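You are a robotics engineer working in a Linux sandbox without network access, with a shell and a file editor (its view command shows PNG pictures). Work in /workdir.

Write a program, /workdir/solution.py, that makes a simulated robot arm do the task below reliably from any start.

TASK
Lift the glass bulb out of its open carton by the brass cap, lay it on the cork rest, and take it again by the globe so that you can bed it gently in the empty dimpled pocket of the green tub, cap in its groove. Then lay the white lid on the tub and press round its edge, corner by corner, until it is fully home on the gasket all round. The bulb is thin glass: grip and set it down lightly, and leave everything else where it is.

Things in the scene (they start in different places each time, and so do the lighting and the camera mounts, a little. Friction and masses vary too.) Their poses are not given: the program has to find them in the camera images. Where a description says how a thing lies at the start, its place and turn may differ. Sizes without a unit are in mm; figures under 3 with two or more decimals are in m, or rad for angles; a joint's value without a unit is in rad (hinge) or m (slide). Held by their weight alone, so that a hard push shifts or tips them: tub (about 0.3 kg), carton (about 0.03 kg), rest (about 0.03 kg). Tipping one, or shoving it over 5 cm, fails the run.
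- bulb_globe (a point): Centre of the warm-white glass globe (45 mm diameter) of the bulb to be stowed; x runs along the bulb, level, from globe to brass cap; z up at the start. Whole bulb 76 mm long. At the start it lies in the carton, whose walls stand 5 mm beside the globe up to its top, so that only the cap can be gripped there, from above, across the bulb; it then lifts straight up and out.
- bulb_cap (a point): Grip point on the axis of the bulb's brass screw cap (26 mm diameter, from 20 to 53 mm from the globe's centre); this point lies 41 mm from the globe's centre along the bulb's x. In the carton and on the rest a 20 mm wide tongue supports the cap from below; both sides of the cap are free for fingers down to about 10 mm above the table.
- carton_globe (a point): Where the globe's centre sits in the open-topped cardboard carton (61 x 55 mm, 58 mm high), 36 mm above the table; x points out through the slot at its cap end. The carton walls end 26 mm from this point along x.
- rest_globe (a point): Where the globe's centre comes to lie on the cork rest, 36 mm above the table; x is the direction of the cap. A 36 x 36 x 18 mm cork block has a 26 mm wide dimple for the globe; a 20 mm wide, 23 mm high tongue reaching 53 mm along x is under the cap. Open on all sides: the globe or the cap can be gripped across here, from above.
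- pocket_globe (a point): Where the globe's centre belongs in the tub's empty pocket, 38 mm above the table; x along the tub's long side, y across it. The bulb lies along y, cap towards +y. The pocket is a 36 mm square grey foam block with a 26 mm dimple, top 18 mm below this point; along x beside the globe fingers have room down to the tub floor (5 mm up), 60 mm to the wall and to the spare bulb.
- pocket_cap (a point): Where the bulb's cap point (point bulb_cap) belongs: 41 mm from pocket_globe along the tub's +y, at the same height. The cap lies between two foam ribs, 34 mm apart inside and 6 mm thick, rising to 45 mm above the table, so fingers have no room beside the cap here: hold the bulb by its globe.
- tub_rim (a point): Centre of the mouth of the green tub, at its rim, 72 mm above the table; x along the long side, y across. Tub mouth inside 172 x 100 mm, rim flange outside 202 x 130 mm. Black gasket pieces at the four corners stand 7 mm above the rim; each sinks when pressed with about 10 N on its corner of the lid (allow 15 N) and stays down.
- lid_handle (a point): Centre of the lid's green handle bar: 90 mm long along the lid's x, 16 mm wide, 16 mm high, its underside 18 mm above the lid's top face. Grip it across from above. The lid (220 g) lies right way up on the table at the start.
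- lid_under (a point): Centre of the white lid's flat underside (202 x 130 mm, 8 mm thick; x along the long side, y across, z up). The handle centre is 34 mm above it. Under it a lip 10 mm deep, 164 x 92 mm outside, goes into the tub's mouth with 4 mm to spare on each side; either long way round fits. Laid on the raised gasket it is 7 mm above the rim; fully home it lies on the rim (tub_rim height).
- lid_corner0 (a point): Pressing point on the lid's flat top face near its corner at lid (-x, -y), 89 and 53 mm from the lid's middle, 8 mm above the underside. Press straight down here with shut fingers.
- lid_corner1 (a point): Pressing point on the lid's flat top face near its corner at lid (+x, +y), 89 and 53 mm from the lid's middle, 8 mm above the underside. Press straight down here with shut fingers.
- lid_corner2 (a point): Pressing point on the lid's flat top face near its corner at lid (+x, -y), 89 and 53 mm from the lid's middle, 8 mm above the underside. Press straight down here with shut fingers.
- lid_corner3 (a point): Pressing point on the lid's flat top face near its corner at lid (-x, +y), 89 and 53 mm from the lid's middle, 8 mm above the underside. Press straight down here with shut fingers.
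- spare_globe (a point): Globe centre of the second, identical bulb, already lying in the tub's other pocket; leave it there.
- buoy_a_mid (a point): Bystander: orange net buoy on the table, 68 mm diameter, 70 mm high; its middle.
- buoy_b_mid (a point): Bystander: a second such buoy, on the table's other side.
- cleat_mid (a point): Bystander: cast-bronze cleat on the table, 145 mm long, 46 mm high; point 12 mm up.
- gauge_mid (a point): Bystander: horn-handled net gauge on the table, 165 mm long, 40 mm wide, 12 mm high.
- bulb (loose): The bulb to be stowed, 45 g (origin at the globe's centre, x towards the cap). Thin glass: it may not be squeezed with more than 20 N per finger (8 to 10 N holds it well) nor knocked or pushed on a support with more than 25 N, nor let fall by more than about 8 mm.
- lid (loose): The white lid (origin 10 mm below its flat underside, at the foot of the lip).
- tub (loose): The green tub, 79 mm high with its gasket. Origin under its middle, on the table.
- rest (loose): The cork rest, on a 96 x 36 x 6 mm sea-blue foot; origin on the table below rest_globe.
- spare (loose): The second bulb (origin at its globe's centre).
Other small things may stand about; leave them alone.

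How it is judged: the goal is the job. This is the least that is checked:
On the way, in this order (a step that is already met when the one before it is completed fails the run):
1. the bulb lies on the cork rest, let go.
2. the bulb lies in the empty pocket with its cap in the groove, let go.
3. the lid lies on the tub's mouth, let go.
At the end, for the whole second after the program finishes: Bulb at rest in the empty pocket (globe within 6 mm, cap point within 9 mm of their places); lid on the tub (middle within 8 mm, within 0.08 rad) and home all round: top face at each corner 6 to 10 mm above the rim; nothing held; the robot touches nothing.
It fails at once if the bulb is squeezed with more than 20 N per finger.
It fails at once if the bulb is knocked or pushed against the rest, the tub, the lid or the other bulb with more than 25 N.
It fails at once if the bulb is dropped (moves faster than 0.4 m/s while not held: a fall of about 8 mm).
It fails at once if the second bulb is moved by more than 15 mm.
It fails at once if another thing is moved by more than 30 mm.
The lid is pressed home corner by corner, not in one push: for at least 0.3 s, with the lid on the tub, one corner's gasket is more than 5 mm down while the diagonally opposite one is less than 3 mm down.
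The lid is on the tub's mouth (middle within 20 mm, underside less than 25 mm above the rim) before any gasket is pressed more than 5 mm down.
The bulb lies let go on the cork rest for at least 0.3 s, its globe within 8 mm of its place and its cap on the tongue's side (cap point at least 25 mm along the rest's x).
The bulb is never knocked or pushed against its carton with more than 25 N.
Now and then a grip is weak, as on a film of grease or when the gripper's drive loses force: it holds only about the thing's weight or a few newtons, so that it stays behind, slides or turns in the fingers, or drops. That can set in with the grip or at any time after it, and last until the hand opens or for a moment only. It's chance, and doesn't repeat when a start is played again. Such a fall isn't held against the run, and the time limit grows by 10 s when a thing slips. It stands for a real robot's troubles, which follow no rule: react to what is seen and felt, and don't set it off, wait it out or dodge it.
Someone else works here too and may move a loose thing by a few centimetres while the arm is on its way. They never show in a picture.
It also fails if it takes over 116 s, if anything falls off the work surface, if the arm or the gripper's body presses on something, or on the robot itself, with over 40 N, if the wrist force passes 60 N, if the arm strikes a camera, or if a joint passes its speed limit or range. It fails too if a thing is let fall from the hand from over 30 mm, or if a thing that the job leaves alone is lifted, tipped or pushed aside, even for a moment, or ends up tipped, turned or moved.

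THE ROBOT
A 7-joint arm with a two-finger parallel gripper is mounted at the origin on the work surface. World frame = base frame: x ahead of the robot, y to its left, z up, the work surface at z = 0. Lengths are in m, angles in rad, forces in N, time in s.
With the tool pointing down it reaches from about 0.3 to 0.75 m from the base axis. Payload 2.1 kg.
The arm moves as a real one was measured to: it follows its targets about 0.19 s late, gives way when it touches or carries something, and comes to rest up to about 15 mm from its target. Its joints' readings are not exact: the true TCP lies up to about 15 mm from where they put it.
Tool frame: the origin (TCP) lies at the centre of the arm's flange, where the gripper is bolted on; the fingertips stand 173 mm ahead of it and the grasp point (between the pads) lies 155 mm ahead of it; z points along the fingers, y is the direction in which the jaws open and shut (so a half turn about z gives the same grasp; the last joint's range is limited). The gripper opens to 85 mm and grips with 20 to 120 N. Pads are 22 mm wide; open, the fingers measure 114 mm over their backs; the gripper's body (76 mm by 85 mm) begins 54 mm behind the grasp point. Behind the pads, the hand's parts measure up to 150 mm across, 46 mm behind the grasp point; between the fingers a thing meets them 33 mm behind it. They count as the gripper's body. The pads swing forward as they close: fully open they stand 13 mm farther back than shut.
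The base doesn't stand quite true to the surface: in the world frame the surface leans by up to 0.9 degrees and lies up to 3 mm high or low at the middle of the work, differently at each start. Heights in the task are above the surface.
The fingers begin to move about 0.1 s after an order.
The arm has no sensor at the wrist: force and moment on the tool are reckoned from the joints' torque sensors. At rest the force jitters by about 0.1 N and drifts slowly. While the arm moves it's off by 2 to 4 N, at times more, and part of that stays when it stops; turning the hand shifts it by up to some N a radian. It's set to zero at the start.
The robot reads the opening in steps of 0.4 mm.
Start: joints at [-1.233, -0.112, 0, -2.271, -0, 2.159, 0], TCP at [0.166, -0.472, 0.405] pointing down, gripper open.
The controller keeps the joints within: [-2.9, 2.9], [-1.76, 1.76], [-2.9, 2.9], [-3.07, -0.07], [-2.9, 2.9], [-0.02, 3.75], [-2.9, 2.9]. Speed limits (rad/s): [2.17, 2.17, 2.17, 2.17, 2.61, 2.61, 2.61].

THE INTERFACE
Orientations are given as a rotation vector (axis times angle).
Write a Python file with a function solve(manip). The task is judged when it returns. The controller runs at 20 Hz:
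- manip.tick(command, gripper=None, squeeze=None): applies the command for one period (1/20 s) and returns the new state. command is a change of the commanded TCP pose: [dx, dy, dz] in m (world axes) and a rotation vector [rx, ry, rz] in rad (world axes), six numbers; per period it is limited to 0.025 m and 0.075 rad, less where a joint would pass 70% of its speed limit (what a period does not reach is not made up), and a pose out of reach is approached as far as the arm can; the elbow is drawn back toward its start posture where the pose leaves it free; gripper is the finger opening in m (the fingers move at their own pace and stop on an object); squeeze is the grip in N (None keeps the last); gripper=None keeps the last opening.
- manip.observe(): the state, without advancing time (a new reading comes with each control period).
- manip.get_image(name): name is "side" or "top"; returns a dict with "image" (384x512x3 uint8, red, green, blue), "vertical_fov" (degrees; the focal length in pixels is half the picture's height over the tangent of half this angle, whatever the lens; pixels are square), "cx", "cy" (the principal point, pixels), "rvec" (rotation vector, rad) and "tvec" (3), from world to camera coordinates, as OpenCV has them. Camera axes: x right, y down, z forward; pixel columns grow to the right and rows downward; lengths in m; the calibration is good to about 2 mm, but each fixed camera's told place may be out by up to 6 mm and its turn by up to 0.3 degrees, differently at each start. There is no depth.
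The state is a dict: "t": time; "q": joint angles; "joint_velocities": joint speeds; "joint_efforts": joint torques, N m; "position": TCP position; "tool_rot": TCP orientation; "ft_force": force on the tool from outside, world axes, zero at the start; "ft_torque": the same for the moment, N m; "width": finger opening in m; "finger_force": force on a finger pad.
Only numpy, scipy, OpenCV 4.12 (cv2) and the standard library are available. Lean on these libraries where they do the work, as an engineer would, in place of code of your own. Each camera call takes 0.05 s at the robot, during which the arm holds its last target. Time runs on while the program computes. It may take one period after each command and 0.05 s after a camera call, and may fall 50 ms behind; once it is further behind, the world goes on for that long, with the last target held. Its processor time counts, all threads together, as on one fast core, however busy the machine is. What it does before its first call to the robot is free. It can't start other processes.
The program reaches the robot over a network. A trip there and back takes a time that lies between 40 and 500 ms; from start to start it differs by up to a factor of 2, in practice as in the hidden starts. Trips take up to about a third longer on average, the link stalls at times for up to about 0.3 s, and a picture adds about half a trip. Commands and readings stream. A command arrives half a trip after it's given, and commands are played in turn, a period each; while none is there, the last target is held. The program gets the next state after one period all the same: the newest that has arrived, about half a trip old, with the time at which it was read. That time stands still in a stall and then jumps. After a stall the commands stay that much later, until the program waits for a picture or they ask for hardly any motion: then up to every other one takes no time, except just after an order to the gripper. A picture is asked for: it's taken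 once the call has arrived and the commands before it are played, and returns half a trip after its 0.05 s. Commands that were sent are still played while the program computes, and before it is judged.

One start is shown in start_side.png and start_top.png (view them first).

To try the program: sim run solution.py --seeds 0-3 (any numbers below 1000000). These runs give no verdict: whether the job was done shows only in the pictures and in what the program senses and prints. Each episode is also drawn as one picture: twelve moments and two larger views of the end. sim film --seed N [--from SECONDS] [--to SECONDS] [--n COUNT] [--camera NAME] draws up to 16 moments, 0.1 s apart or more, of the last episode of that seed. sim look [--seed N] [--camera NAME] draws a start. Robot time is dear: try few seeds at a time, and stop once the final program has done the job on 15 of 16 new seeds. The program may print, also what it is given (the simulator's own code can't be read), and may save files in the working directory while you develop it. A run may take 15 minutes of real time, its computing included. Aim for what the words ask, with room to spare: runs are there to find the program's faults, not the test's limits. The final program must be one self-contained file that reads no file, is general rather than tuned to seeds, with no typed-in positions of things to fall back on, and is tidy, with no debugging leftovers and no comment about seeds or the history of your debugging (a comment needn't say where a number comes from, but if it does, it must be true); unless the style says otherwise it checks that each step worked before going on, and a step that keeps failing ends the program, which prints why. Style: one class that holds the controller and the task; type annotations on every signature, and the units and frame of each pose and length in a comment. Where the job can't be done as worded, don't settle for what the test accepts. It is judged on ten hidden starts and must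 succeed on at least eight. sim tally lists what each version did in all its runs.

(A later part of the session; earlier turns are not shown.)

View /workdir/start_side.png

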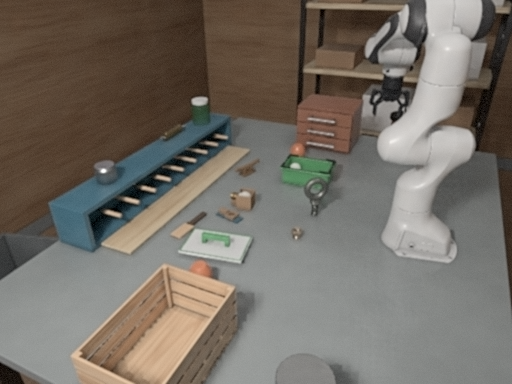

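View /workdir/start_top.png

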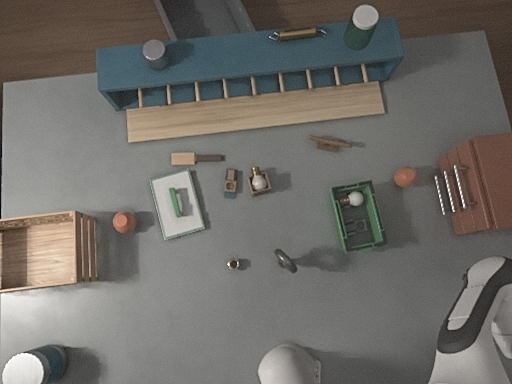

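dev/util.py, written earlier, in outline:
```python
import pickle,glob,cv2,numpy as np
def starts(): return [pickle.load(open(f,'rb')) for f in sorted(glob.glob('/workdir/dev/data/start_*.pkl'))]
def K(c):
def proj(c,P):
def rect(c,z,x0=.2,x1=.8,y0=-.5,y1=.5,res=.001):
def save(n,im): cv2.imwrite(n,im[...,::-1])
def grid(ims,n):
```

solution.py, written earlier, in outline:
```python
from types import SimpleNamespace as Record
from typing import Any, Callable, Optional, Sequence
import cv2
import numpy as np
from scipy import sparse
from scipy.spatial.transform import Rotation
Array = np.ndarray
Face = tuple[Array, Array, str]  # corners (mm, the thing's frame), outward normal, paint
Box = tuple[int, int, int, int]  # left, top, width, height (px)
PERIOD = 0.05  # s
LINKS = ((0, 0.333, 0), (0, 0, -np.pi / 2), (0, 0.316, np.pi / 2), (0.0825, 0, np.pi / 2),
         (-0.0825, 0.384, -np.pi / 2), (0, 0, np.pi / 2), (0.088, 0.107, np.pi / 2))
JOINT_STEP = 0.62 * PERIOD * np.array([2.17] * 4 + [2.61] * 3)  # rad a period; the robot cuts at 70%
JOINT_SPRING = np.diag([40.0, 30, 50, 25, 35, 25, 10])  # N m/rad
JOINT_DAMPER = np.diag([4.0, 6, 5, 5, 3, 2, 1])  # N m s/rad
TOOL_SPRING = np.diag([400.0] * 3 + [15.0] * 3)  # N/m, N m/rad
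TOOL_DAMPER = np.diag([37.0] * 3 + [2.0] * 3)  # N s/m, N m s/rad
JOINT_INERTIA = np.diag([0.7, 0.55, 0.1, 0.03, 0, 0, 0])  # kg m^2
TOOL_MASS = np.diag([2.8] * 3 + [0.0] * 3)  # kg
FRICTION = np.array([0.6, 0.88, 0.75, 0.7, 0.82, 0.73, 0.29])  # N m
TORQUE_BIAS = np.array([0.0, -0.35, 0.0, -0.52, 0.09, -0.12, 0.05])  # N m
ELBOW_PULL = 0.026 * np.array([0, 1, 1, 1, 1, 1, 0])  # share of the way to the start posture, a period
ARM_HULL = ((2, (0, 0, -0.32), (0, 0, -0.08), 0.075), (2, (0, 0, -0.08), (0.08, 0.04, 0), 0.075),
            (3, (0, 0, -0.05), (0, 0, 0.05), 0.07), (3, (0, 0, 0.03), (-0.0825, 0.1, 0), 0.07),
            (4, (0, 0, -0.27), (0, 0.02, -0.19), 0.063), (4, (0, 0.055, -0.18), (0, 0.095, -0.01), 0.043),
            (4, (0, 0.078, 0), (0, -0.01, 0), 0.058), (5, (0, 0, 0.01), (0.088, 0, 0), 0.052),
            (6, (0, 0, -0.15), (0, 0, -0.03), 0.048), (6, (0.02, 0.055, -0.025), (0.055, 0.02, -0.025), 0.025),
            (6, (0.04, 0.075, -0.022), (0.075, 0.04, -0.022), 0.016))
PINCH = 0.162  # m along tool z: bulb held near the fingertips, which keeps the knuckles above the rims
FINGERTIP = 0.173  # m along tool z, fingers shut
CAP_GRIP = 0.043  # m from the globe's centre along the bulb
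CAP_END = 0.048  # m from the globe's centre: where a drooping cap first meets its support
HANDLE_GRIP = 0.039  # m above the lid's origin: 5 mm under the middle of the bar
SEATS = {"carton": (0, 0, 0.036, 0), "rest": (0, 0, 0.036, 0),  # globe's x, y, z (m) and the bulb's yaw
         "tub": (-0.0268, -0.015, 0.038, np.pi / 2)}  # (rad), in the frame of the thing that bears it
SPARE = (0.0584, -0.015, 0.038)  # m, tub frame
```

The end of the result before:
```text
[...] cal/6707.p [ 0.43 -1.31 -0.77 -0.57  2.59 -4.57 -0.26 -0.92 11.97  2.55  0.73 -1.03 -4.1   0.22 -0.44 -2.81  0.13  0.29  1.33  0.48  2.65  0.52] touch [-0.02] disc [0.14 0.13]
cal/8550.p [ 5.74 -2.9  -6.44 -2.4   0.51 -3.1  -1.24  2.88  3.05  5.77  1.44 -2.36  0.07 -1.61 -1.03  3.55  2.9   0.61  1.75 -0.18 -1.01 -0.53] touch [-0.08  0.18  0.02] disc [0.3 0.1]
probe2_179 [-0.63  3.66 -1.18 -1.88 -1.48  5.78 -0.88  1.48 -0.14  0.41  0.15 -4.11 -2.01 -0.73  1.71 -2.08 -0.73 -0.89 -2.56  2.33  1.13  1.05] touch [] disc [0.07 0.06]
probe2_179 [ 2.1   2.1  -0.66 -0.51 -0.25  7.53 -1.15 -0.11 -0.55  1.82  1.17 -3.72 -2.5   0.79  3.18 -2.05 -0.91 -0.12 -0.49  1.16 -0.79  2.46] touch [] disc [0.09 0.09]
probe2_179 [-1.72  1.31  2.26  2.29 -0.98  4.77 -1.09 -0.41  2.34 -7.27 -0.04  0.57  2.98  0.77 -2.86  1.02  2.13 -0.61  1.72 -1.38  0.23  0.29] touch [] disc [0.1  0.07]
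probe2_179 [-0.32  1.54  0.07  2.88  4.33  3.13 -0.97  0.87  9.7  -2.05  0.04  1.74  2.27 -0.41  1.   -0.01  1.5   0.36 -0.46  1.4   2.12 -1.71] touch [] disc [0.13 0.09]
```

```bash
cd /workdir/dev; OMP_NUM_THREADS=1 python3 c2.py n >/dev/null; cat > c3.py <<'E'
import sys;sys.path.insert(0,'/workdir')
import solution as S, numpy as np, pickle, cv2
from util import save,grid
runs=pickle.load(open('meas3.pkl','rb'));tiles=[]
for R in runs:
    b=S.BulbPacker.__new__(S.BulbPacker);b.anchors=R.anchors;b.pictures=R.pictures;b.estimate=R.x
    for cam,q,fit,w,v,free in R.hand:
        v.frame=b.view(cam).frame;T=b.tool(q);eye=np.linalg.inv(v.frame@T)[:3,3];face=abs(eye[0])/np.hypot(*eye[:2])
        if cam=='side' and (face>.9 or face<.12):
            c=S.project(v,S.apply(T,(0,0,.09))).round();Z=8;W,H=50,76
            t=cv2.resize(cv2.getRectSubPix(v.image,(W,H),tuple(c)),None,fx=Z,fy=Z,interpolation=cv2.INTER_CUBIC);t=(255*(t/255)**.6).astype(np.uint8)
            z=S.Record(frame=v.frame,focal=v.focal*Z,centre=(v.centre-c+(W/2,H/2))*Z-.5);sh=S.model(S.hand_faces(w))
            mm=(S.draw(z,sh,T,(0,0,W*Z,H*Z),np.float32(sh.colours[:,:1]<1))[...,0]>.5).astype(np.uint8);cv2.drawContours(t,cv2.findContours(mm,1,1)[0],-1,(255,255,0),1);tiles.append((fit.ly<.2,face<.5,t))
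tiles.sort(key=lambda t:t[:2]);print(len(tiles));save('/tmp/a.png',grid([t[2] for t in tiles[:10]+tiles[-5:]],5))
E
python3 c3.py
```

View /tmp/a.png

```text
14
```

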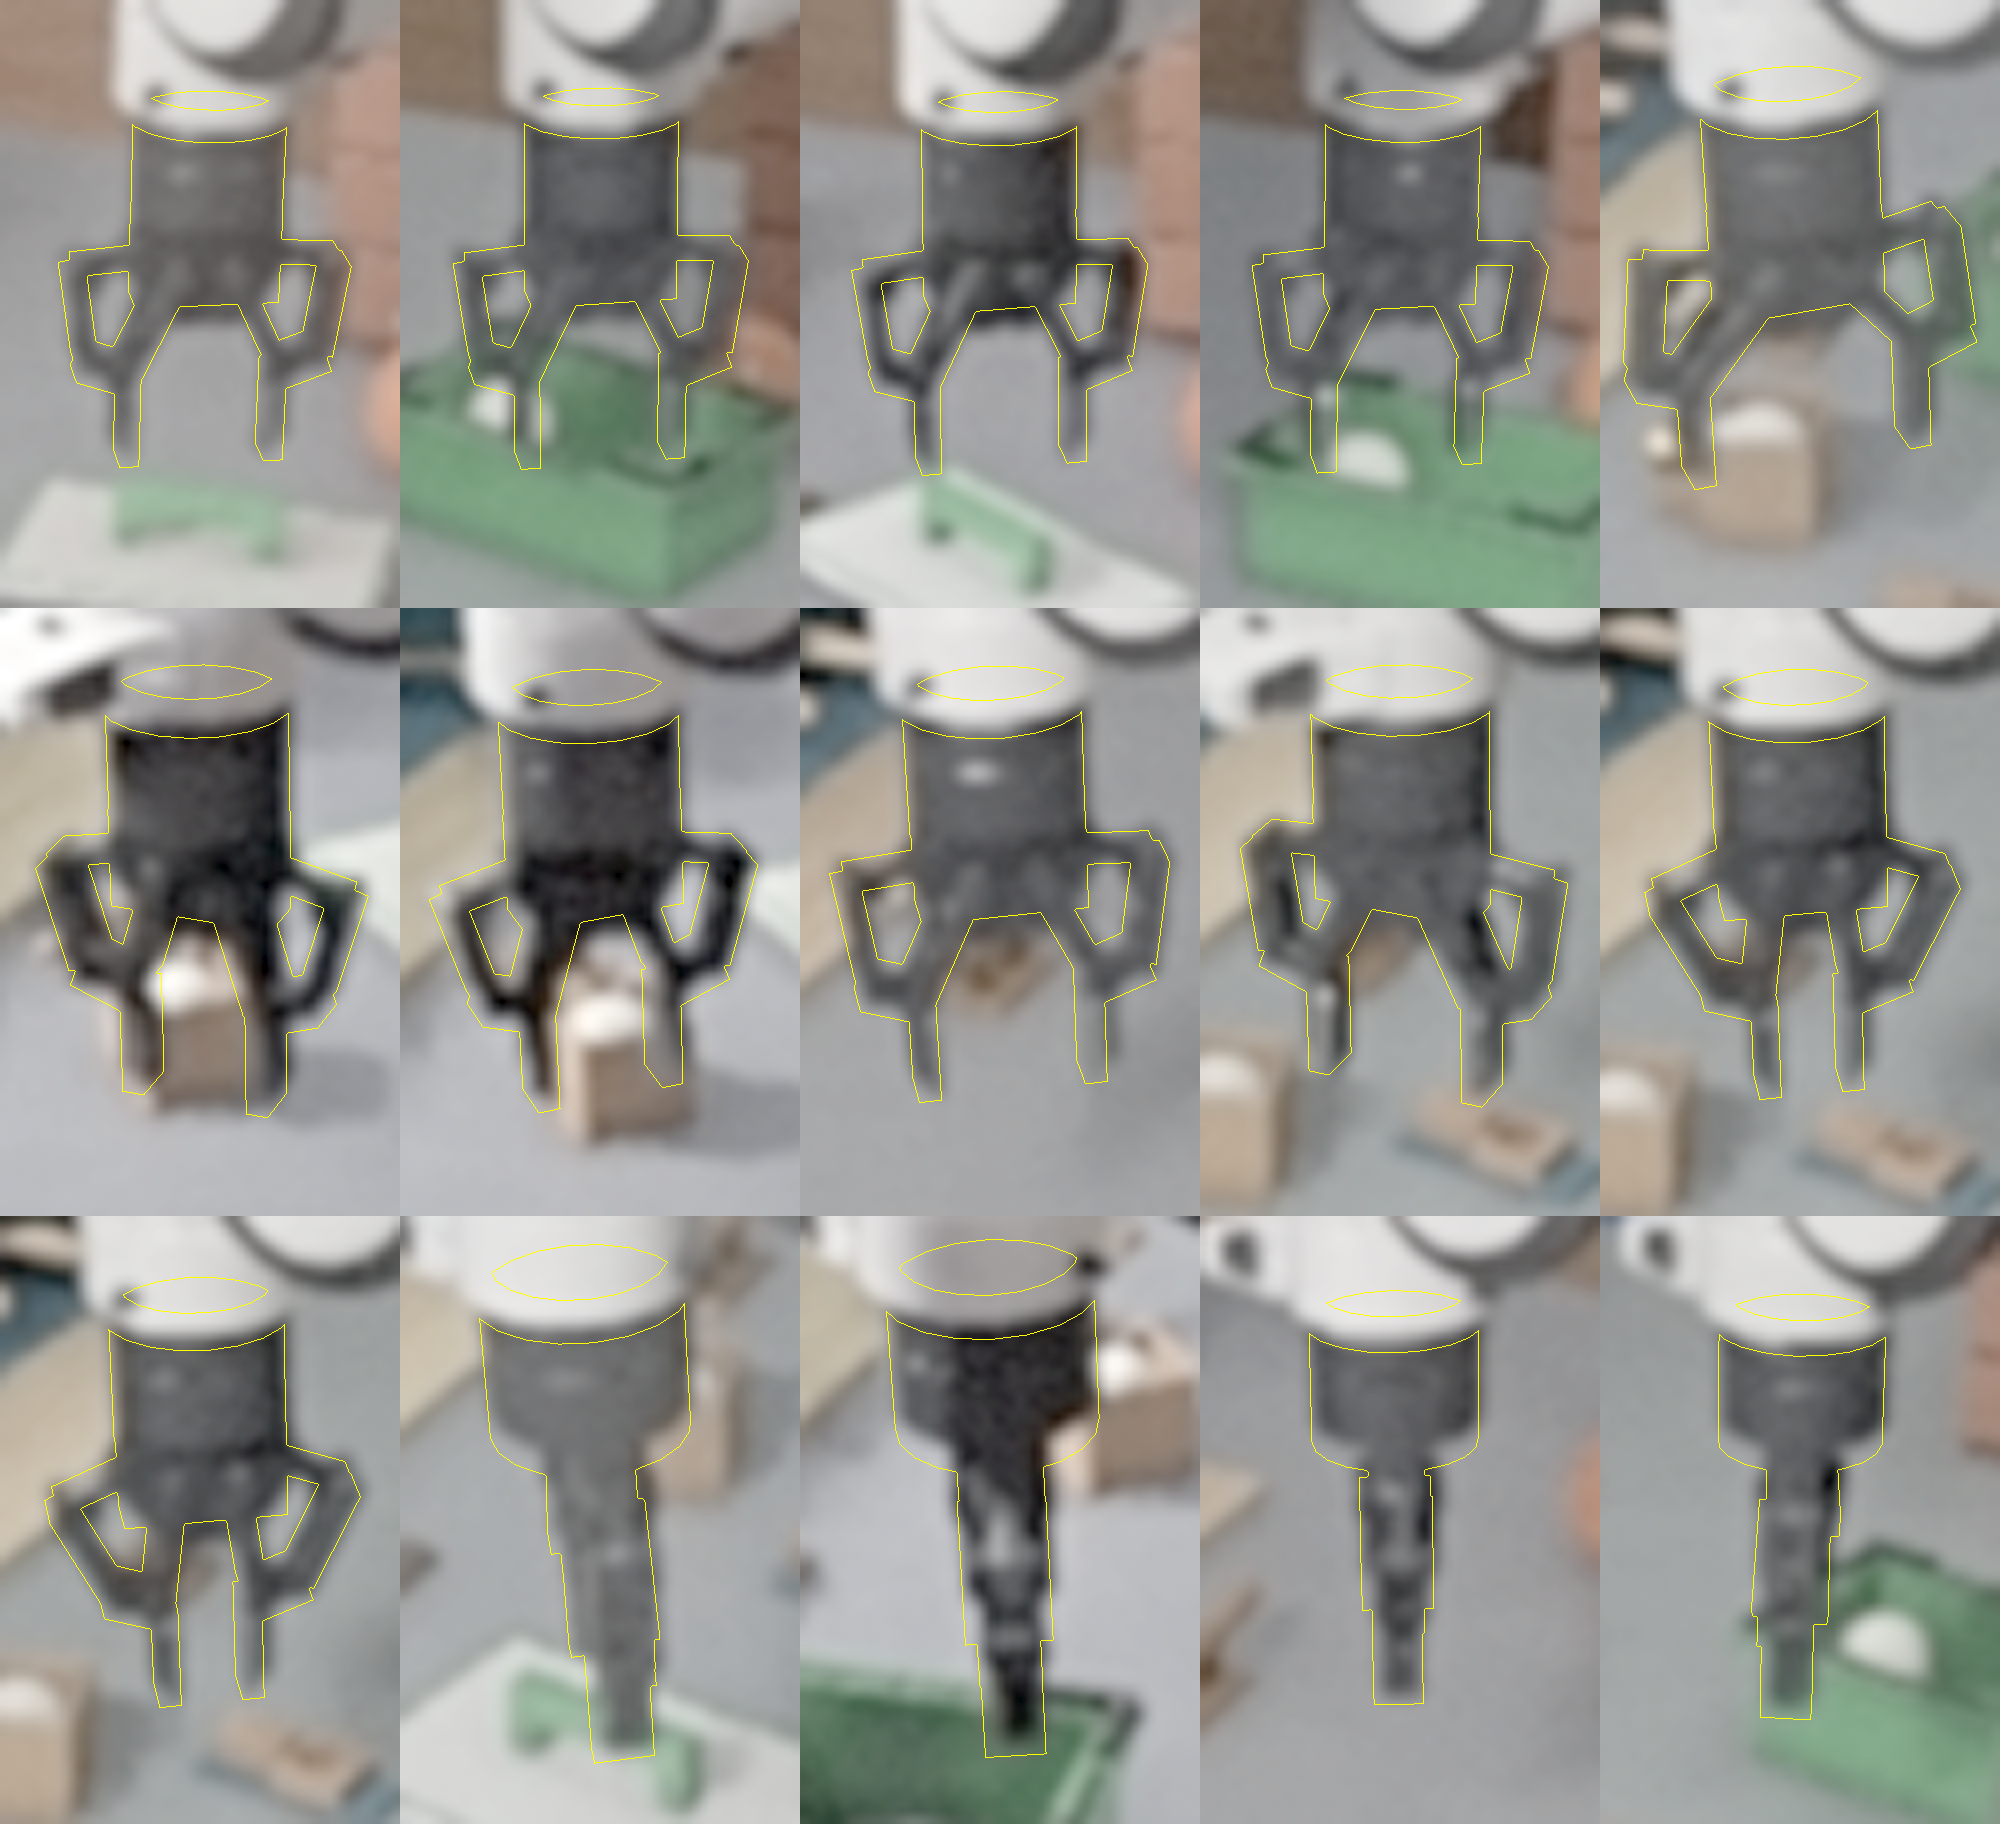

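```bash
cd /workdir && wc -l solution.py dev/*.py && sed -n 1,560p solution.py
```

```bash
cd /workdir && sed -n 560,1200p solution.py
```

```text
  1145 solution.py
    10 dev/an1.py
    10 dev/an2.py
    25 dev/an3.py
    10 dev/an4.py
    25 dev/an5.py
    21 dev/an6.py
    27 dev/an7.py
    24 dev/b1.py
    38 dev/b2.py
    56 dev/c1.py
    51 dev/c2.py
    14 dev/c3.py
     5 dev/grab.py
    30 dev/hooks.py
    12 dev/kin.py
    33 dev/mock.py
    29 dev/pic.py
    41 dev/probe1.py
    34 dev/probe2.py
  1121 dev/probe3.py
  1196 dev/probe4.py
    16 dev/show.py
    37 dev/t1.py
  1195 dev/traced.py
    29 dev/util.py
    19 dev/v1.py
    20 dev/v2.py
    11 dev/v3.py
    38 dev/v4.py
    21 dev/v5.py
   214 dev/vis.py
  5557 total
"""Stow a glass bulb in a tub by way of a cork rest, then press the tub's lid home.

Things are found by drawing simple models of them and comparing these with the pictures. One Kalman
filter holds their poses together with the errors of the joint readings, of the cameras' told poses
and of the table's plane, so that the hand and the things are known in one frame.

Units: m, rad, N and s; pixels (px) in pictures; only the drawn models are built in mm.
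Frames: world (the robot's base); table (the world, tilted and raised onto the work surface); tool
(at the flange, z along the fingers, y along the jaws' travel); each thing's own, as in the task.
A "pose" is a 4x4 matrix. An "aim" is (x, y, z, lean, pitch, yaw) in the table frame: the place of the
pinch point, and the turn about x, y and z from a hand that points down with its tool x along +x.
"""
from types import SimpleNamespace as Record
from typing import Any, Callable, Optional, Sequence

import cv2
import numpy as np
from scipy import sparse
from scipy.spatial.transform import Rotation

Array = np.ndarray
Face = tuple[Array, Array, str]  # corners (mm, the thing's frame), outward normal, paint
Box = tuple[int, int, int, int]  # left, top, width, height (px)

# ---------------------------------------------------------------- the arm
PERIOD = 0.05  # s
# Modified Denavit-Hartenberg rows (a in m, d in m, alpha in rad); the last frame is the tool's.
LINKS = ((0, 0.333, 0), (0, 0, -np.pi / 2), (0, 0.316, np.pi / 2), (0.0825, 0, np.pi / 2),
         (-0.0825, 0.384, -np.pi / 2), (0, 0, np.pi / 2), (0.088, 0.107, np.pi / 2))
JOINT_STEP = 0.62 * PERIOD * np.array([2.17] * 4 + [2.61] * 3)  # rad a period; the robot cuts at 70%
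# The arm acts as a spring and damper on each joint plus one at the flange, against dry friction.
JOINT_SPRING = np.diag([40.0, 30, 50, 25, 35, 25, 10])  # N m/rad
JOINT_DAMPER = np.diag([4.0, 6, 5, 5, 3, 2, 1])  # N m s/rad
TOOL_SPRING = np.diag([400.0] * 3 + [15.0] * 3)  # N/m, N m/rad
TOOL_DAMPER = np.diag([37.0] * 3 + [2.0] * 3)  # N s/m, N m s/rad
JOINT_INERTIA = np.diag([0.7, 0.55, 0.1, 0.03, 0, 0, 0])  # kg m^2
TOOL_MASS = np.diag([2.8] * 3 + [0.0] * 3)  # kg
FRICTION = np.array([0.6, 0.88, 0.75, 0.7, 0.82, 0.73, 0.29])  # N m
TORQUE_BIAS = np.array([0.0, -0.35, 0.0, -0.52, 0.09, -0.12, 0.05])  # N m
ELBOW_PULL = 0.026 * np.array([0, 1, 1, 1, 1, 1, 0])  # share of the way to the start posture, a period
# Capsules that cover the arm in a picture: frame's index, both ends (m, that frame), radius (m).
ARM_HULL = ((2, (0, 0, -0.32), (0, 0, -0.08), 0.075), (2, (0, 0, -0.08), (0.08, 0.04, 0), 0.075),
            (3, (0, 0, -0.05), (0, 0, 0.05), 0.07), (3, (0, 0, 0.03), (-0.0825, 0.1, 0), 0.07),
            (4, (0, 0, -0.27), (0, 0.02, -0.19), 0.063), (4, (0, 0.055, -0.18), (0, 0.095, -0.01), 0.043),
            (4, (0, 0.078, 0), (0, -0.01, 0), 0.058), (5, (0, 0, 0.01), (0.088, 0, 0), 0.052),
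            (6, (0, 0, -0.15), (0, 0, -0.03), 0.048), (6, (0.02, 0.055, -0.025), (0.055, 0.02, -0.025), 0.025),
            (6, (0.04, 0.075, -0.022), (0.075, 0.04, -0.022), 0.016))

# ---------------------------------------------------------------- the job
PINCH = 0.162  # m along tool z: bulb held near the fingertips, which keeps the knuckles above the rims
FINGERTIP = 0.173  # m along tool z, fingers shut
CAP_GRIP = 0.043  # m from the globe's centre along the bulb
CAP_END = 0.048  # m from the globe's centre: where a drooping cap first meets its support
HANDLE_GRIP = 0.039  # m above the lid's origin: 5 mm under the middle of the bar
SEATS = {"carton": (0, 0, 0.036, 0), "rest": (0, 0, 0.036, 0),  # globe's x, y, z (m) and the bulb's yaw
         "tub": (-0.0268, -0.015, 0.038, np.pi / 2)}  # (rad), in the frame of the thing that bears it
SPARE = (0.0584, -0.015, 0.038)  # m, tub frame
LID_RAISED = 0.069  # m, the lid's origin above the table when it lies on the raised gasket
LID_HOME_TOP = 0.080  # m, the lid's top face above the table when it is home
CORNERS = ((-0.088, -0.052), (0.088, -0.052), (0.088, 0.052), (-0.088, 0.052))  # m, lid frame, in a round
CARRY = {"rest": 0.11, "tub": 0.135, "lid": 0.14}  # m, pinch point above the table on the way there
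LEAST_SQUEEZE, LID_SQUEEZE, BULB_FORCE = 20.0, 50.0, 9.5  # N on each finger
PAD_STIFFNESS = 8600.0  # N on each finger per m that the ordered opening is too small
WORK_AREA = (0.24, 0.80, -0.52, 0.52)  # m, table frame: x and y range in which things are looked for
ATTEMPTS = 4

# ---------------------------------------------------------------- the filter's state
JOINTS, TABLE = slice(0, 7), slice(7, 10)  # reading errors (rad); the table's height (m) and lean (rad)
# Each of these has a shift (m) and a rotation vector (rad), in its own frame.
SLOTS = {name: slice(10 + 6 * i, 16 + 6 * i)
         for i, name in enumerate(("top", "side", "carton", "rest", "tub", "lid", "bulb"))}
PRIOR = np.r_[[0.005] * 7, 0.002, 0.008, 0.008, ([0.003] * 3 + [0.0025] * 3) * 2, np.zeros(30)]
ON_TABLE = (0.03, 0.03, 0, 0, 0, 0.2)  # doubt about a thing that has only been roughly found

# ---------------------------------------------------------------- the pictures
OVERSAMPLE = 4
# Each camera's blur (px), sharpening gain, sharpening radius (px) and colour blur (px).
LENS = {"top": (0.67, 0.6, 1.05, 1.7), "side": (0.88, 0.28, 2.1, 1.75)}
# Rough colours, as multiples of the table's red, green and blue. Only the coarse search uses them.
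PAINTS = dict(white=(1.5, 1.5, 1.45), face=(1.55, 1.55, 1.5), trim=(0.65, 1, 0.65), handle=(0.65, 1.1, 0.65),
              rim=(0.65, 1.05, 0.65), groove=(0.25, 0.35, 0.25), wall=(0.5, 0.9, 0.5), inside=(0.45, 0.7, 0.45),
              floor=(0.5, 0.52, 0.5), foam=(0.6, 0.6, 0.6), gasket=(0.33, 0.38, 0.33), foot=(0.6, 0.78, 0.9),
              cork=(1.3, 1.05, 0.85), dimple=(0.9, 0.68, 0.52), card=(1.2, 0.97, 0.78), shade=(0.6, 0.46, 0.36),
              glass=(1.5, 1.48, 1.42), brass=(1.2, 0.92, 0.6), link=(0.35, 0.35, 0.35), pad=(0.45, 0.45, 0.45),
              drum=(0.35, 0.35, 0.35), flange=(1.5, 1.5, 1.5))
OUTLINE = dict(carton=0.045, rest=0.018, tub=0.07, lid=0.018, bulb=0.028)  # m, height of a thing's outline


# ================================================================ geometry
def pose(shift: Sequence[float] = (0, 0, 0), turn: Sequence[float] = (0, 0, 0)) -> Array:
    """The pose with this origin and this rotation vector."""
    matrix = np.eye(4)
    matrix[:3, :3] = cv2.Rodrigues(np.array(turn, float))[0]
    matrix[:3, 3] = shift
    return matrix


def level(x: float, y: float, z: float, yaw: float) -> Array:
    """A pose that is turned about z only."""
    return pose((x, y, z), (0, 0, yaw))


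def apply(frame: Array, points: Any) -> Array:
    """Points given in a frame, expressed in that frame's parent."""
    return np.asarray(points) @ frame[:3, :3].T + frame[:3, 3]


def twist(start: Array, end: Array) -> Array:
    """Shift (m) and rotation vector (rad), in the parent's axes, from one pose to another."""
    return np.r_[end[:3, 3] - start[:3, 3], Rotation.from_matrix(end[:3, :3] @ start[:3, :3].T).as_rotvec()]


def heading(frame: Array) -> float:
    """Direction of a pose's x axis about its parent's z (rad)."""
    return float(np.arctan2(frame[1, 0], frame[0, 0]))


def wrap(angle: float, period: float = 2 * np.pi) -> float:
    return (angle + period / 2) % period - period / 2


def off_radial(point: Array, yaw: float) -> float:
    """Angle (rad) between a yaw and the line from the base to a point; the last joint makes it up."""
    return wrap(yaw - np.arctan2(point[1], point[0]))


def aim_at(point: Sequence[float], yaw: float, lean: float = 0.0) -> Array:
    """The aim at a point (m, table frame), with the yaw counted so that the last joint stays in range."""
    return np.r_[point, lean, 0, np.arctan2(point[1], point[0]) + off_radial(np.asarray(point), yaw)]


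def at_height(aim: Array, height: float) -> Array:
    return np.r_[aim[:2], height, aim[3:]]


def aim_pose(aim: Array) -> Array:
    """The tool's pose in the table frame."""
    turn = Rotation.from_euler("xyz", aim[3:]).as_rotvec()
    return pose(aim[:3], turn) @ pose((0, 0, PINCH), (np.pi, 0, 0))


def pose_aim(tool: Array) -> Array:
    """The aim for a tool pose in the table frame."""
    lean, pitch, yaw = Rotation.from_matrix(tool[:3, :3] * (1, -1, -1)).as_euler("xyz")
    return aim_at(apply(tool, (0, 0, PINCH)), yaw, lean) + (0, 0, 0, 0, pitch, 0)


def link_frames(q: Array) -> list[Array]:
    """Poses of the seven links in the world frame."""
    frames, frame = [], np.eye(4)
    for (a, d, alpha), c, s in zip(LINKS, np.cos(q), np.sin(q)):
        ca, sa = np.cos(alpha), np.sin(alpha)
        frame = frame @ np.array([[c, -s, 0, a], [s * ca, c * ca, -sa, -sa * d],
                                  [s * sa, c * sa, ca, ca * d], [0, 0, 0, 1]])
        frames.append(frame)
    return frames


def jacobian(frames: list[Array]) -> Array:
    """The flange's velocity and rate of turn (world axes) per joint speed."""
    axes, origins = np.array(frames)[:, :3, 2], np.array(frames)[:, :3, 3]
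    return np.hstack([np.cross(axes, origins[-1] - origins), axes]).T


# ================================================================ models (mm, each in its own frame)
def circle(radius: float, count: int) -> Array:
    angles = np.arange(count) * 2 * np.pi / count
    return radius * np.c_[np.cos(angles), np.sin(angles), np.zeros(count)]


def prism(ring: Any, shift: Sequence[float], paint: str) -> list[Face]:
    """A convex ring swept along a vector: first both ends, then the sides."""
    ring = np.asarray(ring, float)
    far = ring + shift
    middle = (ring.mean(0) + far.mean(0)) / 2
    faces = []
    for corners in [ring, far] + [np.array([ring[i - 1], ring[i], far[i], far[i - 1]]) for i in range(len(ring))]:
        normal = np.cross(corners[1] - corners[0], corners[2] - corners[1])
        faces.append((corners, normal / np.linalg.norm(normal) * np.sign(normal @ (corners[0] - middle)), paint))
    return faces


def box(x0: float, x1: float, y0: float, y1: float, z0: float, z1: float, paint: str) -> list[Face]:
    return prism([(x0, y0, z0), (x1, y0, z0), (x1, y1, z0), (x0, y1, z0)], (0, 0, z1 - z0), paint)


def patch(x0: float, x1: float, y0: float, y1: float, z: float, paint: str) -> list[Face]:
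    """A rectangle that faces up."""
    return box(x0, x1, y0, y1, z - 1, z, paint)[1:2]


def hollow(x0: float, x1: float, y0: float, y1: float, z0: float, z1: float, paint: str) -> list[Face]:
    """The four inner walls of a box."""
    return [(corners, -normal, paint) for corners, normal, _ in box(x0, x1, y0, y1, z0, z1, paint)[2:]]


def dimple(x: float, y: float, z: float, paint: str) -> list[Face]:
    return [(circle(13.2, 12) + (x, y, z), np.array([0.0, 0, 1]), paint)]


def lathe(profile: Sequence[tuple[float, float]], count: int, paint: str) -> list[Face]:
    """A surface turned about z from (z, radius) pairs."""
    rings = [circle(radius, count) + (0, 0, z) for z, radius in profile]
    faces = []
    for low, high in zip(rings, rings[1:]):
        for i in range(count):
            corners = np.array([low[i - 1], low[i], high[i], high[i - 1]])
            normal = np.cross(corners[2] - corners[0], corners[3] - corners[1])
            faces.append((corners, normal / np.linalg.norm(normal), paint))
    return faces


def placed(faces: list[Face], frame: Array) -> list[Face]:
    return [(apply(frame, corners), frame[:3, :3] @ normal, paint) for corners, normal, paint in faces]


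def model(faces: list[Face]) -> Record:
    """Pack faces, listed from back to front, for drawing; the points come out in m.

    Row 0 of the tables stands for the background. A paint's colour may vary linearly with the normal.
    """
    paints = sorted({paint for _, _, paint in faces})
    shading = np.zeros((len(faces) + 1, len(paints), 4), np.float32)
    for row, (_, normal, paint) in enumerate(faces, 1):
        shading[row, paints.index(paint)] = (1, *normal)
    return Record(points=np.vstack([corners for corners, _, _ in faces]) / 1000,
                  starts=np.cumsum([0] + [len(corners) for corners, _, _ in faces]),
                  normals=np.array([normal for _, normal, _ in faces]),
                  shading=shading.reshape(len(shading), -1),
                  colours=np.float32([(1, 1, 1, 0)] + [(*PAINTS[paint], 1) for _, _, paint in faces]))


def bulb_faces() -> list[Face]:
    glass = [(-22.7 * np.cos(a), 22.7 * np.sin(a) + 0.01) for a in np.linspace(0, 2, 6)] + [(24.2, 12.3)]
    faces = lathe([(24.2, 12.3), (47, 12.3), (53, 6), (53.1, 0.01)], 14, "brass") + lathe(glass, 14, "glass")
    return placed(faces, pose(turn=(0, np.pi / 2, 0)))


def carton_faces() -> list[Face]:
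    """The carton with the bulb in it."""
    faces = patch(-27, 22.3, -26.7, 26.7, 3, "shade") + hollow(-27, 22.3, -26.7, 26.7, 3, 58, "shade")
    faces += box(25, 45, -10, 10, 0, 23, "card") + placed(bulb_faces(), pose((0, 0, 36)))
    faces += [face for face in box(-29.8, 25, -29.4, 29.4, 0, 58, "card")[2:] if face[1][0] < 0.5]
    faces += patch(-29.8, -27, -29.4, 29.4, 58, "card")
    for s in (-1, 1):
        faces += patch(-29.8, 25, s * 26.7, s * 29.4, 58, "card") + patch(22.3, 25, s * 16.4, s * 29.4, 58, "card")
    return faces


def rest_faces() -> list[Face]:
    return (box(-36, 60, -18, 18, 0, 6, "foot") + box(18.5, 53, -10, 10, 6, 18, "cork")
            + box(-18, 18, -18, 18, 6, 18, "cork") + dimple(0, 0, 18, "dimple") + box(18.5, 53, -10, 10, 18, 23, "cork"))


def tub_faces() -> list[Face]:
    """The tub with the spare bulb in it."""
    faces = patch(-86, 86, -50, 50, 5, "floor") + hollow(-86, 86, -50, 50, 5, 72, "inside")
    for x, y in 1000 * np.array([SEATS["tub"][:2], SPARE[:2]]):
        faces += box(x - 10, x + 10, y + 20, y + 53, 5, 25, "foam") + box(x - 18, x + 18, y - 18, y + 18, 5, 20, "foam")
        faces += dimple(x, y, 20, "floor")
        faces += box(x - 23, x - 17, y + 25, y + 53, 5, 45, "foam") + box(x + 17, x + 23, y + 25, y + 53, 5, 45, "foam")
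    faces += placed(bulb_faces(), level(*(1000 * np.array(SPARE)), np.pi / 2))
    faces += box(-89, 89, -53, 53, 0, 68.6, "wall")[2:] + box(-101, 101, -65, 65, 68.6, 72, "rim")[2:]
    for s in (-1, 1):
        faces += patch(s * 86, s * 101, -65, 65, 72, "rim") + patch(-101, 101, s * 50, s * 65, 72, "rim")
    for s in (-1, 1):
        faces += patch(-54, 54, s * 56, s * 60, 72, "groove") + patch(s * 92, s * 96, -18, 18, 72, "groove")
< truncated lines 301-342 >
...), tub=model(tub_faces()),
              lid=model(lid_faces()), bulb=model(bulb_faces()))
# Edge of the dark disc on top of the wrist (m, in the tool frame with the last joint at zero).
WRIST_DISC = apply(pose((0, 0, -0.180), (0, -0.246, 0)), circle(1, 48) * (0.0342, 0.033, 0))


# ================================================================ drawing and comparing
# A view has: name; frame (pose of the table frame in the camera's); focal and centre (px); image;
# tone (the bare table's colour at each pixel); plate (a picture of the scene without the arm).
def project(view: Record, points: Any) -> Array:
    """Pixels of points given in the table frame (m)."""
    seen = apply(view.frame, points)
    return view.focal * seen[..., :2] / seen[..., 2:] + view.centre


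def window(view: Record, points: Array, margin: int) -> Box:
    """The part of the picture round some points (m, table frame)."""
    pixels, size = project(view, points), np.array(view.image.shape[1::-1])
    low = np.clip(np.floor(pixels.min(0)) - margin, 0, size - 8).astype(int)
    high = np.clip(np.ceil(pixels.max(0)) + margin + 1, low + 8, size).astype(int)
    return (*low.tolist(), *(high - low).tolist())


def crop(image: Array, area: Box) -> Array:
    return image[area[1]:area[1] + area[3], area[0]:area[0] + area[2]].astype(np.float32)


def blur(image: Array, sigma: float) -> Array:
    return cv2.GaussianBlur(image, (0, 0), sigma).reshape(image.shape)


def draw(view: Record, shape: Record, where: Array, area: Box, values: Array) -> Array:
    """Picture of a shape at a pose (table frame), each face filled with its row of values."""
    left, top, width, height = area
    eye = np.linalg.inv(view.frame @ where)[:3, 3]
    pixels = (project(view, apply(where, shape.points)) - (left, top) + 0.5) * OVERSAMPLE - 0.5
    corners = np.rint(16 * pixels).astype(np.int32)
    faces = np.zeros((height * OVERSAMPLE, width * OVERSAMPLE), np.uint16)
    for i in np.flatnonzero(((eye - shape.points[shape.starts[:-1]]) * shape.normals).sum(1) > 0):
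        cv2.fillConvexPoly(faces, corners[shape.starts[i]:shape.starts[i + 1]], int(i) + 1, cv2.LINE_8, 4)
    columns = faces.reshape(height, OVERSAMPLE, width, OVERSAMPLE).transpose(0, 2, 1, 3).ravel().astype(np.int32)
    cover = sparse.csr_matrix((np.full(columns.size, OVERSAMPLE ** -2.0, np.float32), columns,
                               np.arange(0, columns.size + 1, OVERSAMPLE ** 2, dtype=np.int32)),
                              shape=(height * width, len(values)))
    return (cover @ values).reshape(height, width, -1)


def silhouette(view: Record, shape: Record, where: Array) -> Array:
    """The pixels that a shape at a pose (table frame) covers or blurs."""
    area = left, top, width, height = window(view, apply(where, shape.points), 3)
    covered = np.zeros(view.image.shape[:2], bool)
    covered[top:top + height, left:left + width] = blur(draw(view, shape, where, area, shape.colours[:, 3:]), 1)[..., 0] > 0.06
    return covered


def table_tone(view: Record) -> Array:
    """The bare table's colour at each pixel: a smooth surface fitted robustly over the work area."""
    x0, x1, y0, y1 = WORK_AREA
    size = view.image.shape[1::-1]
    samples = project(view, np.mgrid[x0:x1:0.012, y0:y1:0.012, 0:1].reshape(3, -1).T)
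    samples = np.clip(samples, 0, np.array(size) - 1).astype(int)
    colours = view.image[samples[:, 1], samples[:, 0]].astype(float)
    low, high = samples.min(0), samples.max(0)

    def terms(pixels: Array) -> Array:
        u, v = np.moveaxis(2 * np.clip((pixels - low) / (high - low), 0, 1) - 1, -1, 0)
        return np.stack([u ** i * v ** j for i in range(3) for j in range(3 - i)], -1)

    basis, bare = terms(samples), np.median(colours, 0)
    for _ in range(4):
        odd = np.log((colours + 5) / (bare + 5))
        weight = 1 / (1 + (odd.mean(1) / 0.12) ** 2 + odd.var(1) / 0.03 ** 2)[:, None]
        factors = np.linalg.lstsq(basis * weight, colours * weight, rcond=None)[0]
        bare = np.maximum(basis @ factors, 10)
    coarse = terms(np.mgrid[4:size[0]:8, 4:size[1]:8].T) @ factors
    return cv2.resize(np.clip(coarse, 0.7 * bare.min(0), bare.max(0)).astype(np.float32), size)


def features(colours: Array) -> Array:
    """Bounded lightness, redness and greenness of colours given as multiples of the table's."""
    red, green, blue = np.moveaxis(np.log(colours + 0.08), -1, 0)
    values = np.dstack([0.83 * (red + green + blue), 4 * (red - blue), 5 * green - 2.5 * (red + blue)])
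    return np.clip(values, np.float32([-0.7, -1, -0.3]), 1)


def search(view: Record, shape: Record, poses: list[Array], reach: int, free: Array, new: bool) -> Record:
    """Coarse search: which of the poses (table frame), shifted by up to reach px, suits the picture best.

    Only free pixels count. With new set, the shape has to explain them better than the plate does.
    Gives the pose's index, the shift (px) and a score that is at most about 1.
    """
    inner = window(view, np.vstack([apply(where, shape.points[::5]) for where in poses]), 4)
    area = window(view, np.vstack([apply(where, shape.points[::5]) for where in poses]), 4 + reach)
    size = (cv2.getOptimalDFTSize(area[3]), cv2.getOptimalDFTSize(area[2]))

    def spectra(layers: Array) -> list[Array]:
        padded = np.zeros((layers.shape[2], *size), np.float32)
        padded[:, :layers.shape[0], :layers.shape[1]] = np.moveaxis(layers, 2, 0)
        return [cv2.dft(layer) for layer in padded]

    tone = crop(view.tone, area)
    seen = features(crop(view.image, area) / tone)
    change = np.minimum(((seen - features(crop(view.plate, area) / tone)) ** 2).sum(2), 1.5) if new else 0
    scene = spectra(np.dstack([seen, change - (seen ** 2).sum(2), np.ones(seen.shape[:2])]) * crop(free, area)[..., None])
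    found = []
    for index, where in enumerate(poses):
        drawn = blur(draw(view, shape, where, inner, shape.colours), 0.7)
        weight = drawn[..., 3] ** 2 if new else np.minimum(3 * blur(drawn[..., 3].copy(), 1.2), 1)
        wanted = features(drawn[..., :3])
        power = (wanted ** 2).sum(2)
        total = (weight * power).sum() + 1e-6
        bare = 0 if new else total / (weight.sum() + 1e-6)
        pattern = spectra(np.dstack([2 * wanted, np.ones_like(power), bare - power]) * weight[..., None] / total)
        scores = cv2.idft(sum(cv2.mulSpectrums(a, b, 0, conjB=True) for a, b in zip(scene, pattern)),
                          flags=cv2.DFT_SCALE | cv2.DFT_REAL_OUTPUT)
        _, score, _, corner = cv2.minMaxLoc(scores[:area[3] - inner[3] + 1, :area[2] - inner[2] + 1])
        found.append(Record(score=score, index=index, shift=np.add(corner, area[:2]) - inner[:2]))
    return max(found, key=lambda match: match.score)


def search_table(view: Record, name: str, free: Array, new: bool) -> tuple[float, Array]:
    """Look for a thing all over the work area, at any turn. Gives a score and its pose in the table frame."""
    x0, x1, y0, y1 = WORK_AREA
    cell, far = 0.004, 100.0  # m a pixel; m from the table to a made-up camera that looks straight down
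    size = (round((y1 - y0) / cell), round((x1 - x0) / cell))
    corners = np.array([(x, y, OUTLINE[name]) for x in (x0, x1) for y in (y0, y1)])
    above = Record(frame=np.array([[0, 1, 0, -y0], [1, 0, 0, -x0], [0, 0, -1, far], [0, 0, 0, 1]]),
                   focal=far / cell, centre=np.zeros(2))
    warp = cv2.getPerspectiveTransform(np.float32(project(view, corners)), np.float32(project(above, corners)))
    above.image, above.tone, above.plate, free = (
        cv2.warpPerspective(np.float32(layer), warp, size, borderMode=cv2.BORDER_REPLICATE)
        for layer in (view.image, view.tone, view.plate, free))
    yaws = np.arange(0, np.pi if name == "lid" else 2 * np.pi, np.pi / 14)
    poses = [level((x0 + x1) / 2, (y0 + y1) / 2, 0, yaw) for yaw in yaws]
    match = search(above, MODELS[name], poses, max(size), free, new)
    return match.score, pose((*(cell * match.shift[::-1]), 0)) @ poses[match.index]


def through_lens(view: Record, drawn: Array, colour: bool) -> Array:
    """What the camera makes of a sharp picture's lightness or colour, as one row per pixel."""
    sigma, gain, radius, colour_sigma = LENS[view.name]
    soft = blur(np.ascontiguousarray(drawn), colour_sigma if colour else sigma)
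    return (soft if colour else soft + gain * (soft - blur(soft, radius))).reshape(-1, drawn.shape[2])


def refine(view: Record, shape: Record, place: Callable[[Array], Array], start: Array, free: Array, new: bool) -> Record:
    """Fit a shape to the picture by Gauss-Newton steps, finding its colours and background on the way.

    place turns three numbers, each worth about half a pixel, into a pose in the table frame. Gives the
    numbers, their information matrix, and the share of the contrast that the shape explains.
    """
    values = np.array(start, float)
    area = window(view, apply(place(values), shape.points), 7)
    image, plate = (cv2.cvtColor(crop(layer, area), cv2.COLOR_RGB2YCrCb) * np.float32([1, 2, 2])
                    for layer in (view.image, view.plate))
    plate, free = plate * new, crop(free, area)
    weight, bands = free, (slice(0, 1), slice(1, 3))
    for step in range(10):
        drawn = draw(view, shape, place(values), area, shape.shading)
        solid = blur(drawn[..., ::4].sum(2), 0.8)
        used = np.flatnonzero((solid > 0.004) * free)
        if len(used) < 30:
            return Record(values=values, information=np.zeros((3, 3)), explained=0.0)
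        around = np.dstack([image - plate, np.ones_like(free)]) * ((solid < 0.04) * free)[..., None]
        around = blur(around, 1.3) + 0.01 * blur(around, 4) + 1e-5 * around.mean((0, 1))
        behind = plate + around[..., :3] / (around[..., 3:] + 1e-12)
        contrast = (image - behind).reshape(-1, 3)[used]
        terms = [through_lens(view, drawn, colour)[used] for colour in (False, True)]
        own = [contrast[:, band] + term[:, ::4].sum(1, keepdims=True) * behind.reshape(-1, 3)[used, band]
               for term, band in zip(terms, bands)]
        for _ in range(2 if step == 0 else 1):
            weighted = [term.T * weight.ravel()[used] for term in terms]
            solvers = [np.linalg.inv(w @ term + 0.02 * np.eye(len(w), dtype=np.float32)) @ w
                       for w, term in zip(weighted, terms)]
            paints = [solver @ target for solver, target in zip(solvers, own)]
            misfit = np.hstack([target - term @ paint for target, term, paint in zip(own, terms, paints)])
            energy = np.zeros(free.shape, np.float32)
            energy.flat[used] = (misfit ** 2).sum(1)
            scale = max(64.0, 3 * float(np.median(energy.flat[used])))
            weight = free / (1 + blur(energy, 0.7) / scale)
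        if step % 3 == 0:
            colours = np.c_[shape.shading @ np.hstack(paints), shape.colours[:, 3]]
            changes = np.stack([draw(view, shape, place(values + nudge), area, colours)
                                - draw(view, shape, place(values - nudge), area, colours) for nudge in np.eye(3)], -1)
            changes = (changes[:, :, :3] - changes[:, :, 3:] * behind[..., None]) / 2
            slopes = [through_lens(view, changes[:, :, band].reshape(*free.shape, -1), band.start > 0) for band in bands]
        slope = np.hstack([s[used] - term @ (solver @ s[used]) for s, term, solver in zip(slopes, terms, solvers)])
        slope = slope.reshape(-1, 3)
        pull = slope.T * np.repeat(weight.ravel()[used], 3) / scale
        information = pull @ slope
        move = np.linalg.solve(information + 0.05 * np.eye(3), pull @ misfit.ravel())
        values += np.clip(1.3 * move, -3, 3)
        if np.abs(move).max() < 0.07:
            break
    return Record(values=values, information=information, explained=1 - energy.sum() / (contrast ** 2).sum())


def locate(view: Record, shape: Record, poses: list[Array], axes: Array, reach: int, free: Array, new: bool) -> Record:
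    """Search round some poses (table frame), then refine along three axes (rows of shift and turn, own frame).

    Gives the pose, the search's score, the share explained, and the fit as a measurement: pixels of some
    of the shape's points, the matrix that turns their errors into half pixels along the axes, and its noise.
    """
    match = search(view, shape, poses, reach, free, new)
    points = shape.points[::7]

    def pixels(steps: Array) -> Array:
        return project(view, apply(poses[match.index] @ pose(steps[:3], steps[3:]), points)).ravel()

    rates = np.array([pixels(0.001 * axis) - pixels(np.zeros(6)) for axis in axes]).T / 0.001
    unit = 0.5 / np.sqrt(2 * (rates ** 2).mean(0))
    to_values = np.linalg.pinv(rates * unit)

    def place(values: Array) -> Array:
        steps = (values * unit) @ axes
        return poses[match.index] @ pose(steps[:3], steps[3:])

    start = np.r_[np.linalg.lstsq((rates * unit)[:, :2], np.tile(match.shift, len(points)), rcond=None)[0], 0]
    fit = refine(view, shape, place, start, free, new)
    return Record(pose=place(fit.values), score=match.score, explained=fit.explained, points=points,
                  pixels=project(view, apply(place(fit.values), points)).ravel(), to_values=to_values,
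                  noise=4 * np.linalg.inv(fit.information + 1e-4 * np.eye(3)) + np.diag([0.2, 0.2, 0.5]))


def find_disc(view: Record, edge: Array, reach: int) -> Optional[Array]:
    """Shift (px) that lays a ring of points (m, table frame) on a dark disc's edge, if there is one."""
    ring = project(view, edge)
    outward = (np.roll(ring, -1, 0) - np.roll(ring, 1, 0))[:, ::-1] * (1, -1)
    outward *= np.sign((outward * (ring - ring.mean(0))).sum()) / np.linalg.norm(outward, axis=1, keepdims=True)
    grey = cv2.cvtColor(np.float32(view.image), cv2.COLOR_RGB2GRAY)

    def rise(pixels: Array) -> Array:
        outside, inside = (cv2.remap(grey, np.float32(pixels + side * outward), None, cv2.INTER_CUBIC)
                           for side in (0.6, -0.6))
        return outside - inside

    shifts = np.mgrid[-reach:reach + 1, -reach:reach + 1].reshape(2, -1).T
    shift = shifts[np.clip(rise(ring + shifts[:, None]), -10, 30).mean(1).argmax()].astype(float)
    terms = np.c_[outward, np.ones(len(ring))]
    for span in (2.0, 1.2):
        offsets = np.arange(-span, span + 0.01, 0.1)
        rises = rise(ring + shift + offsets[:, None, None] * outward)
        offset, strength = offsets[rises.argmax(0)], np.clip(rises.max(0) / 30, 0, 1) ** 2
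        weight = strength
        for _ in range(5):
            solution = np.linalg.lstsq(terms * weight[:, None], offset * weight, rcond=None)[0]
            misfit = offset - terms @ solution
            weight = strength / np.hypot(1, misfit / 0.3)
        shift += solution[:2]
    return shift if np.mean(strength * (np.abs(misfit) < 0.5)) > 0.65 else None
```

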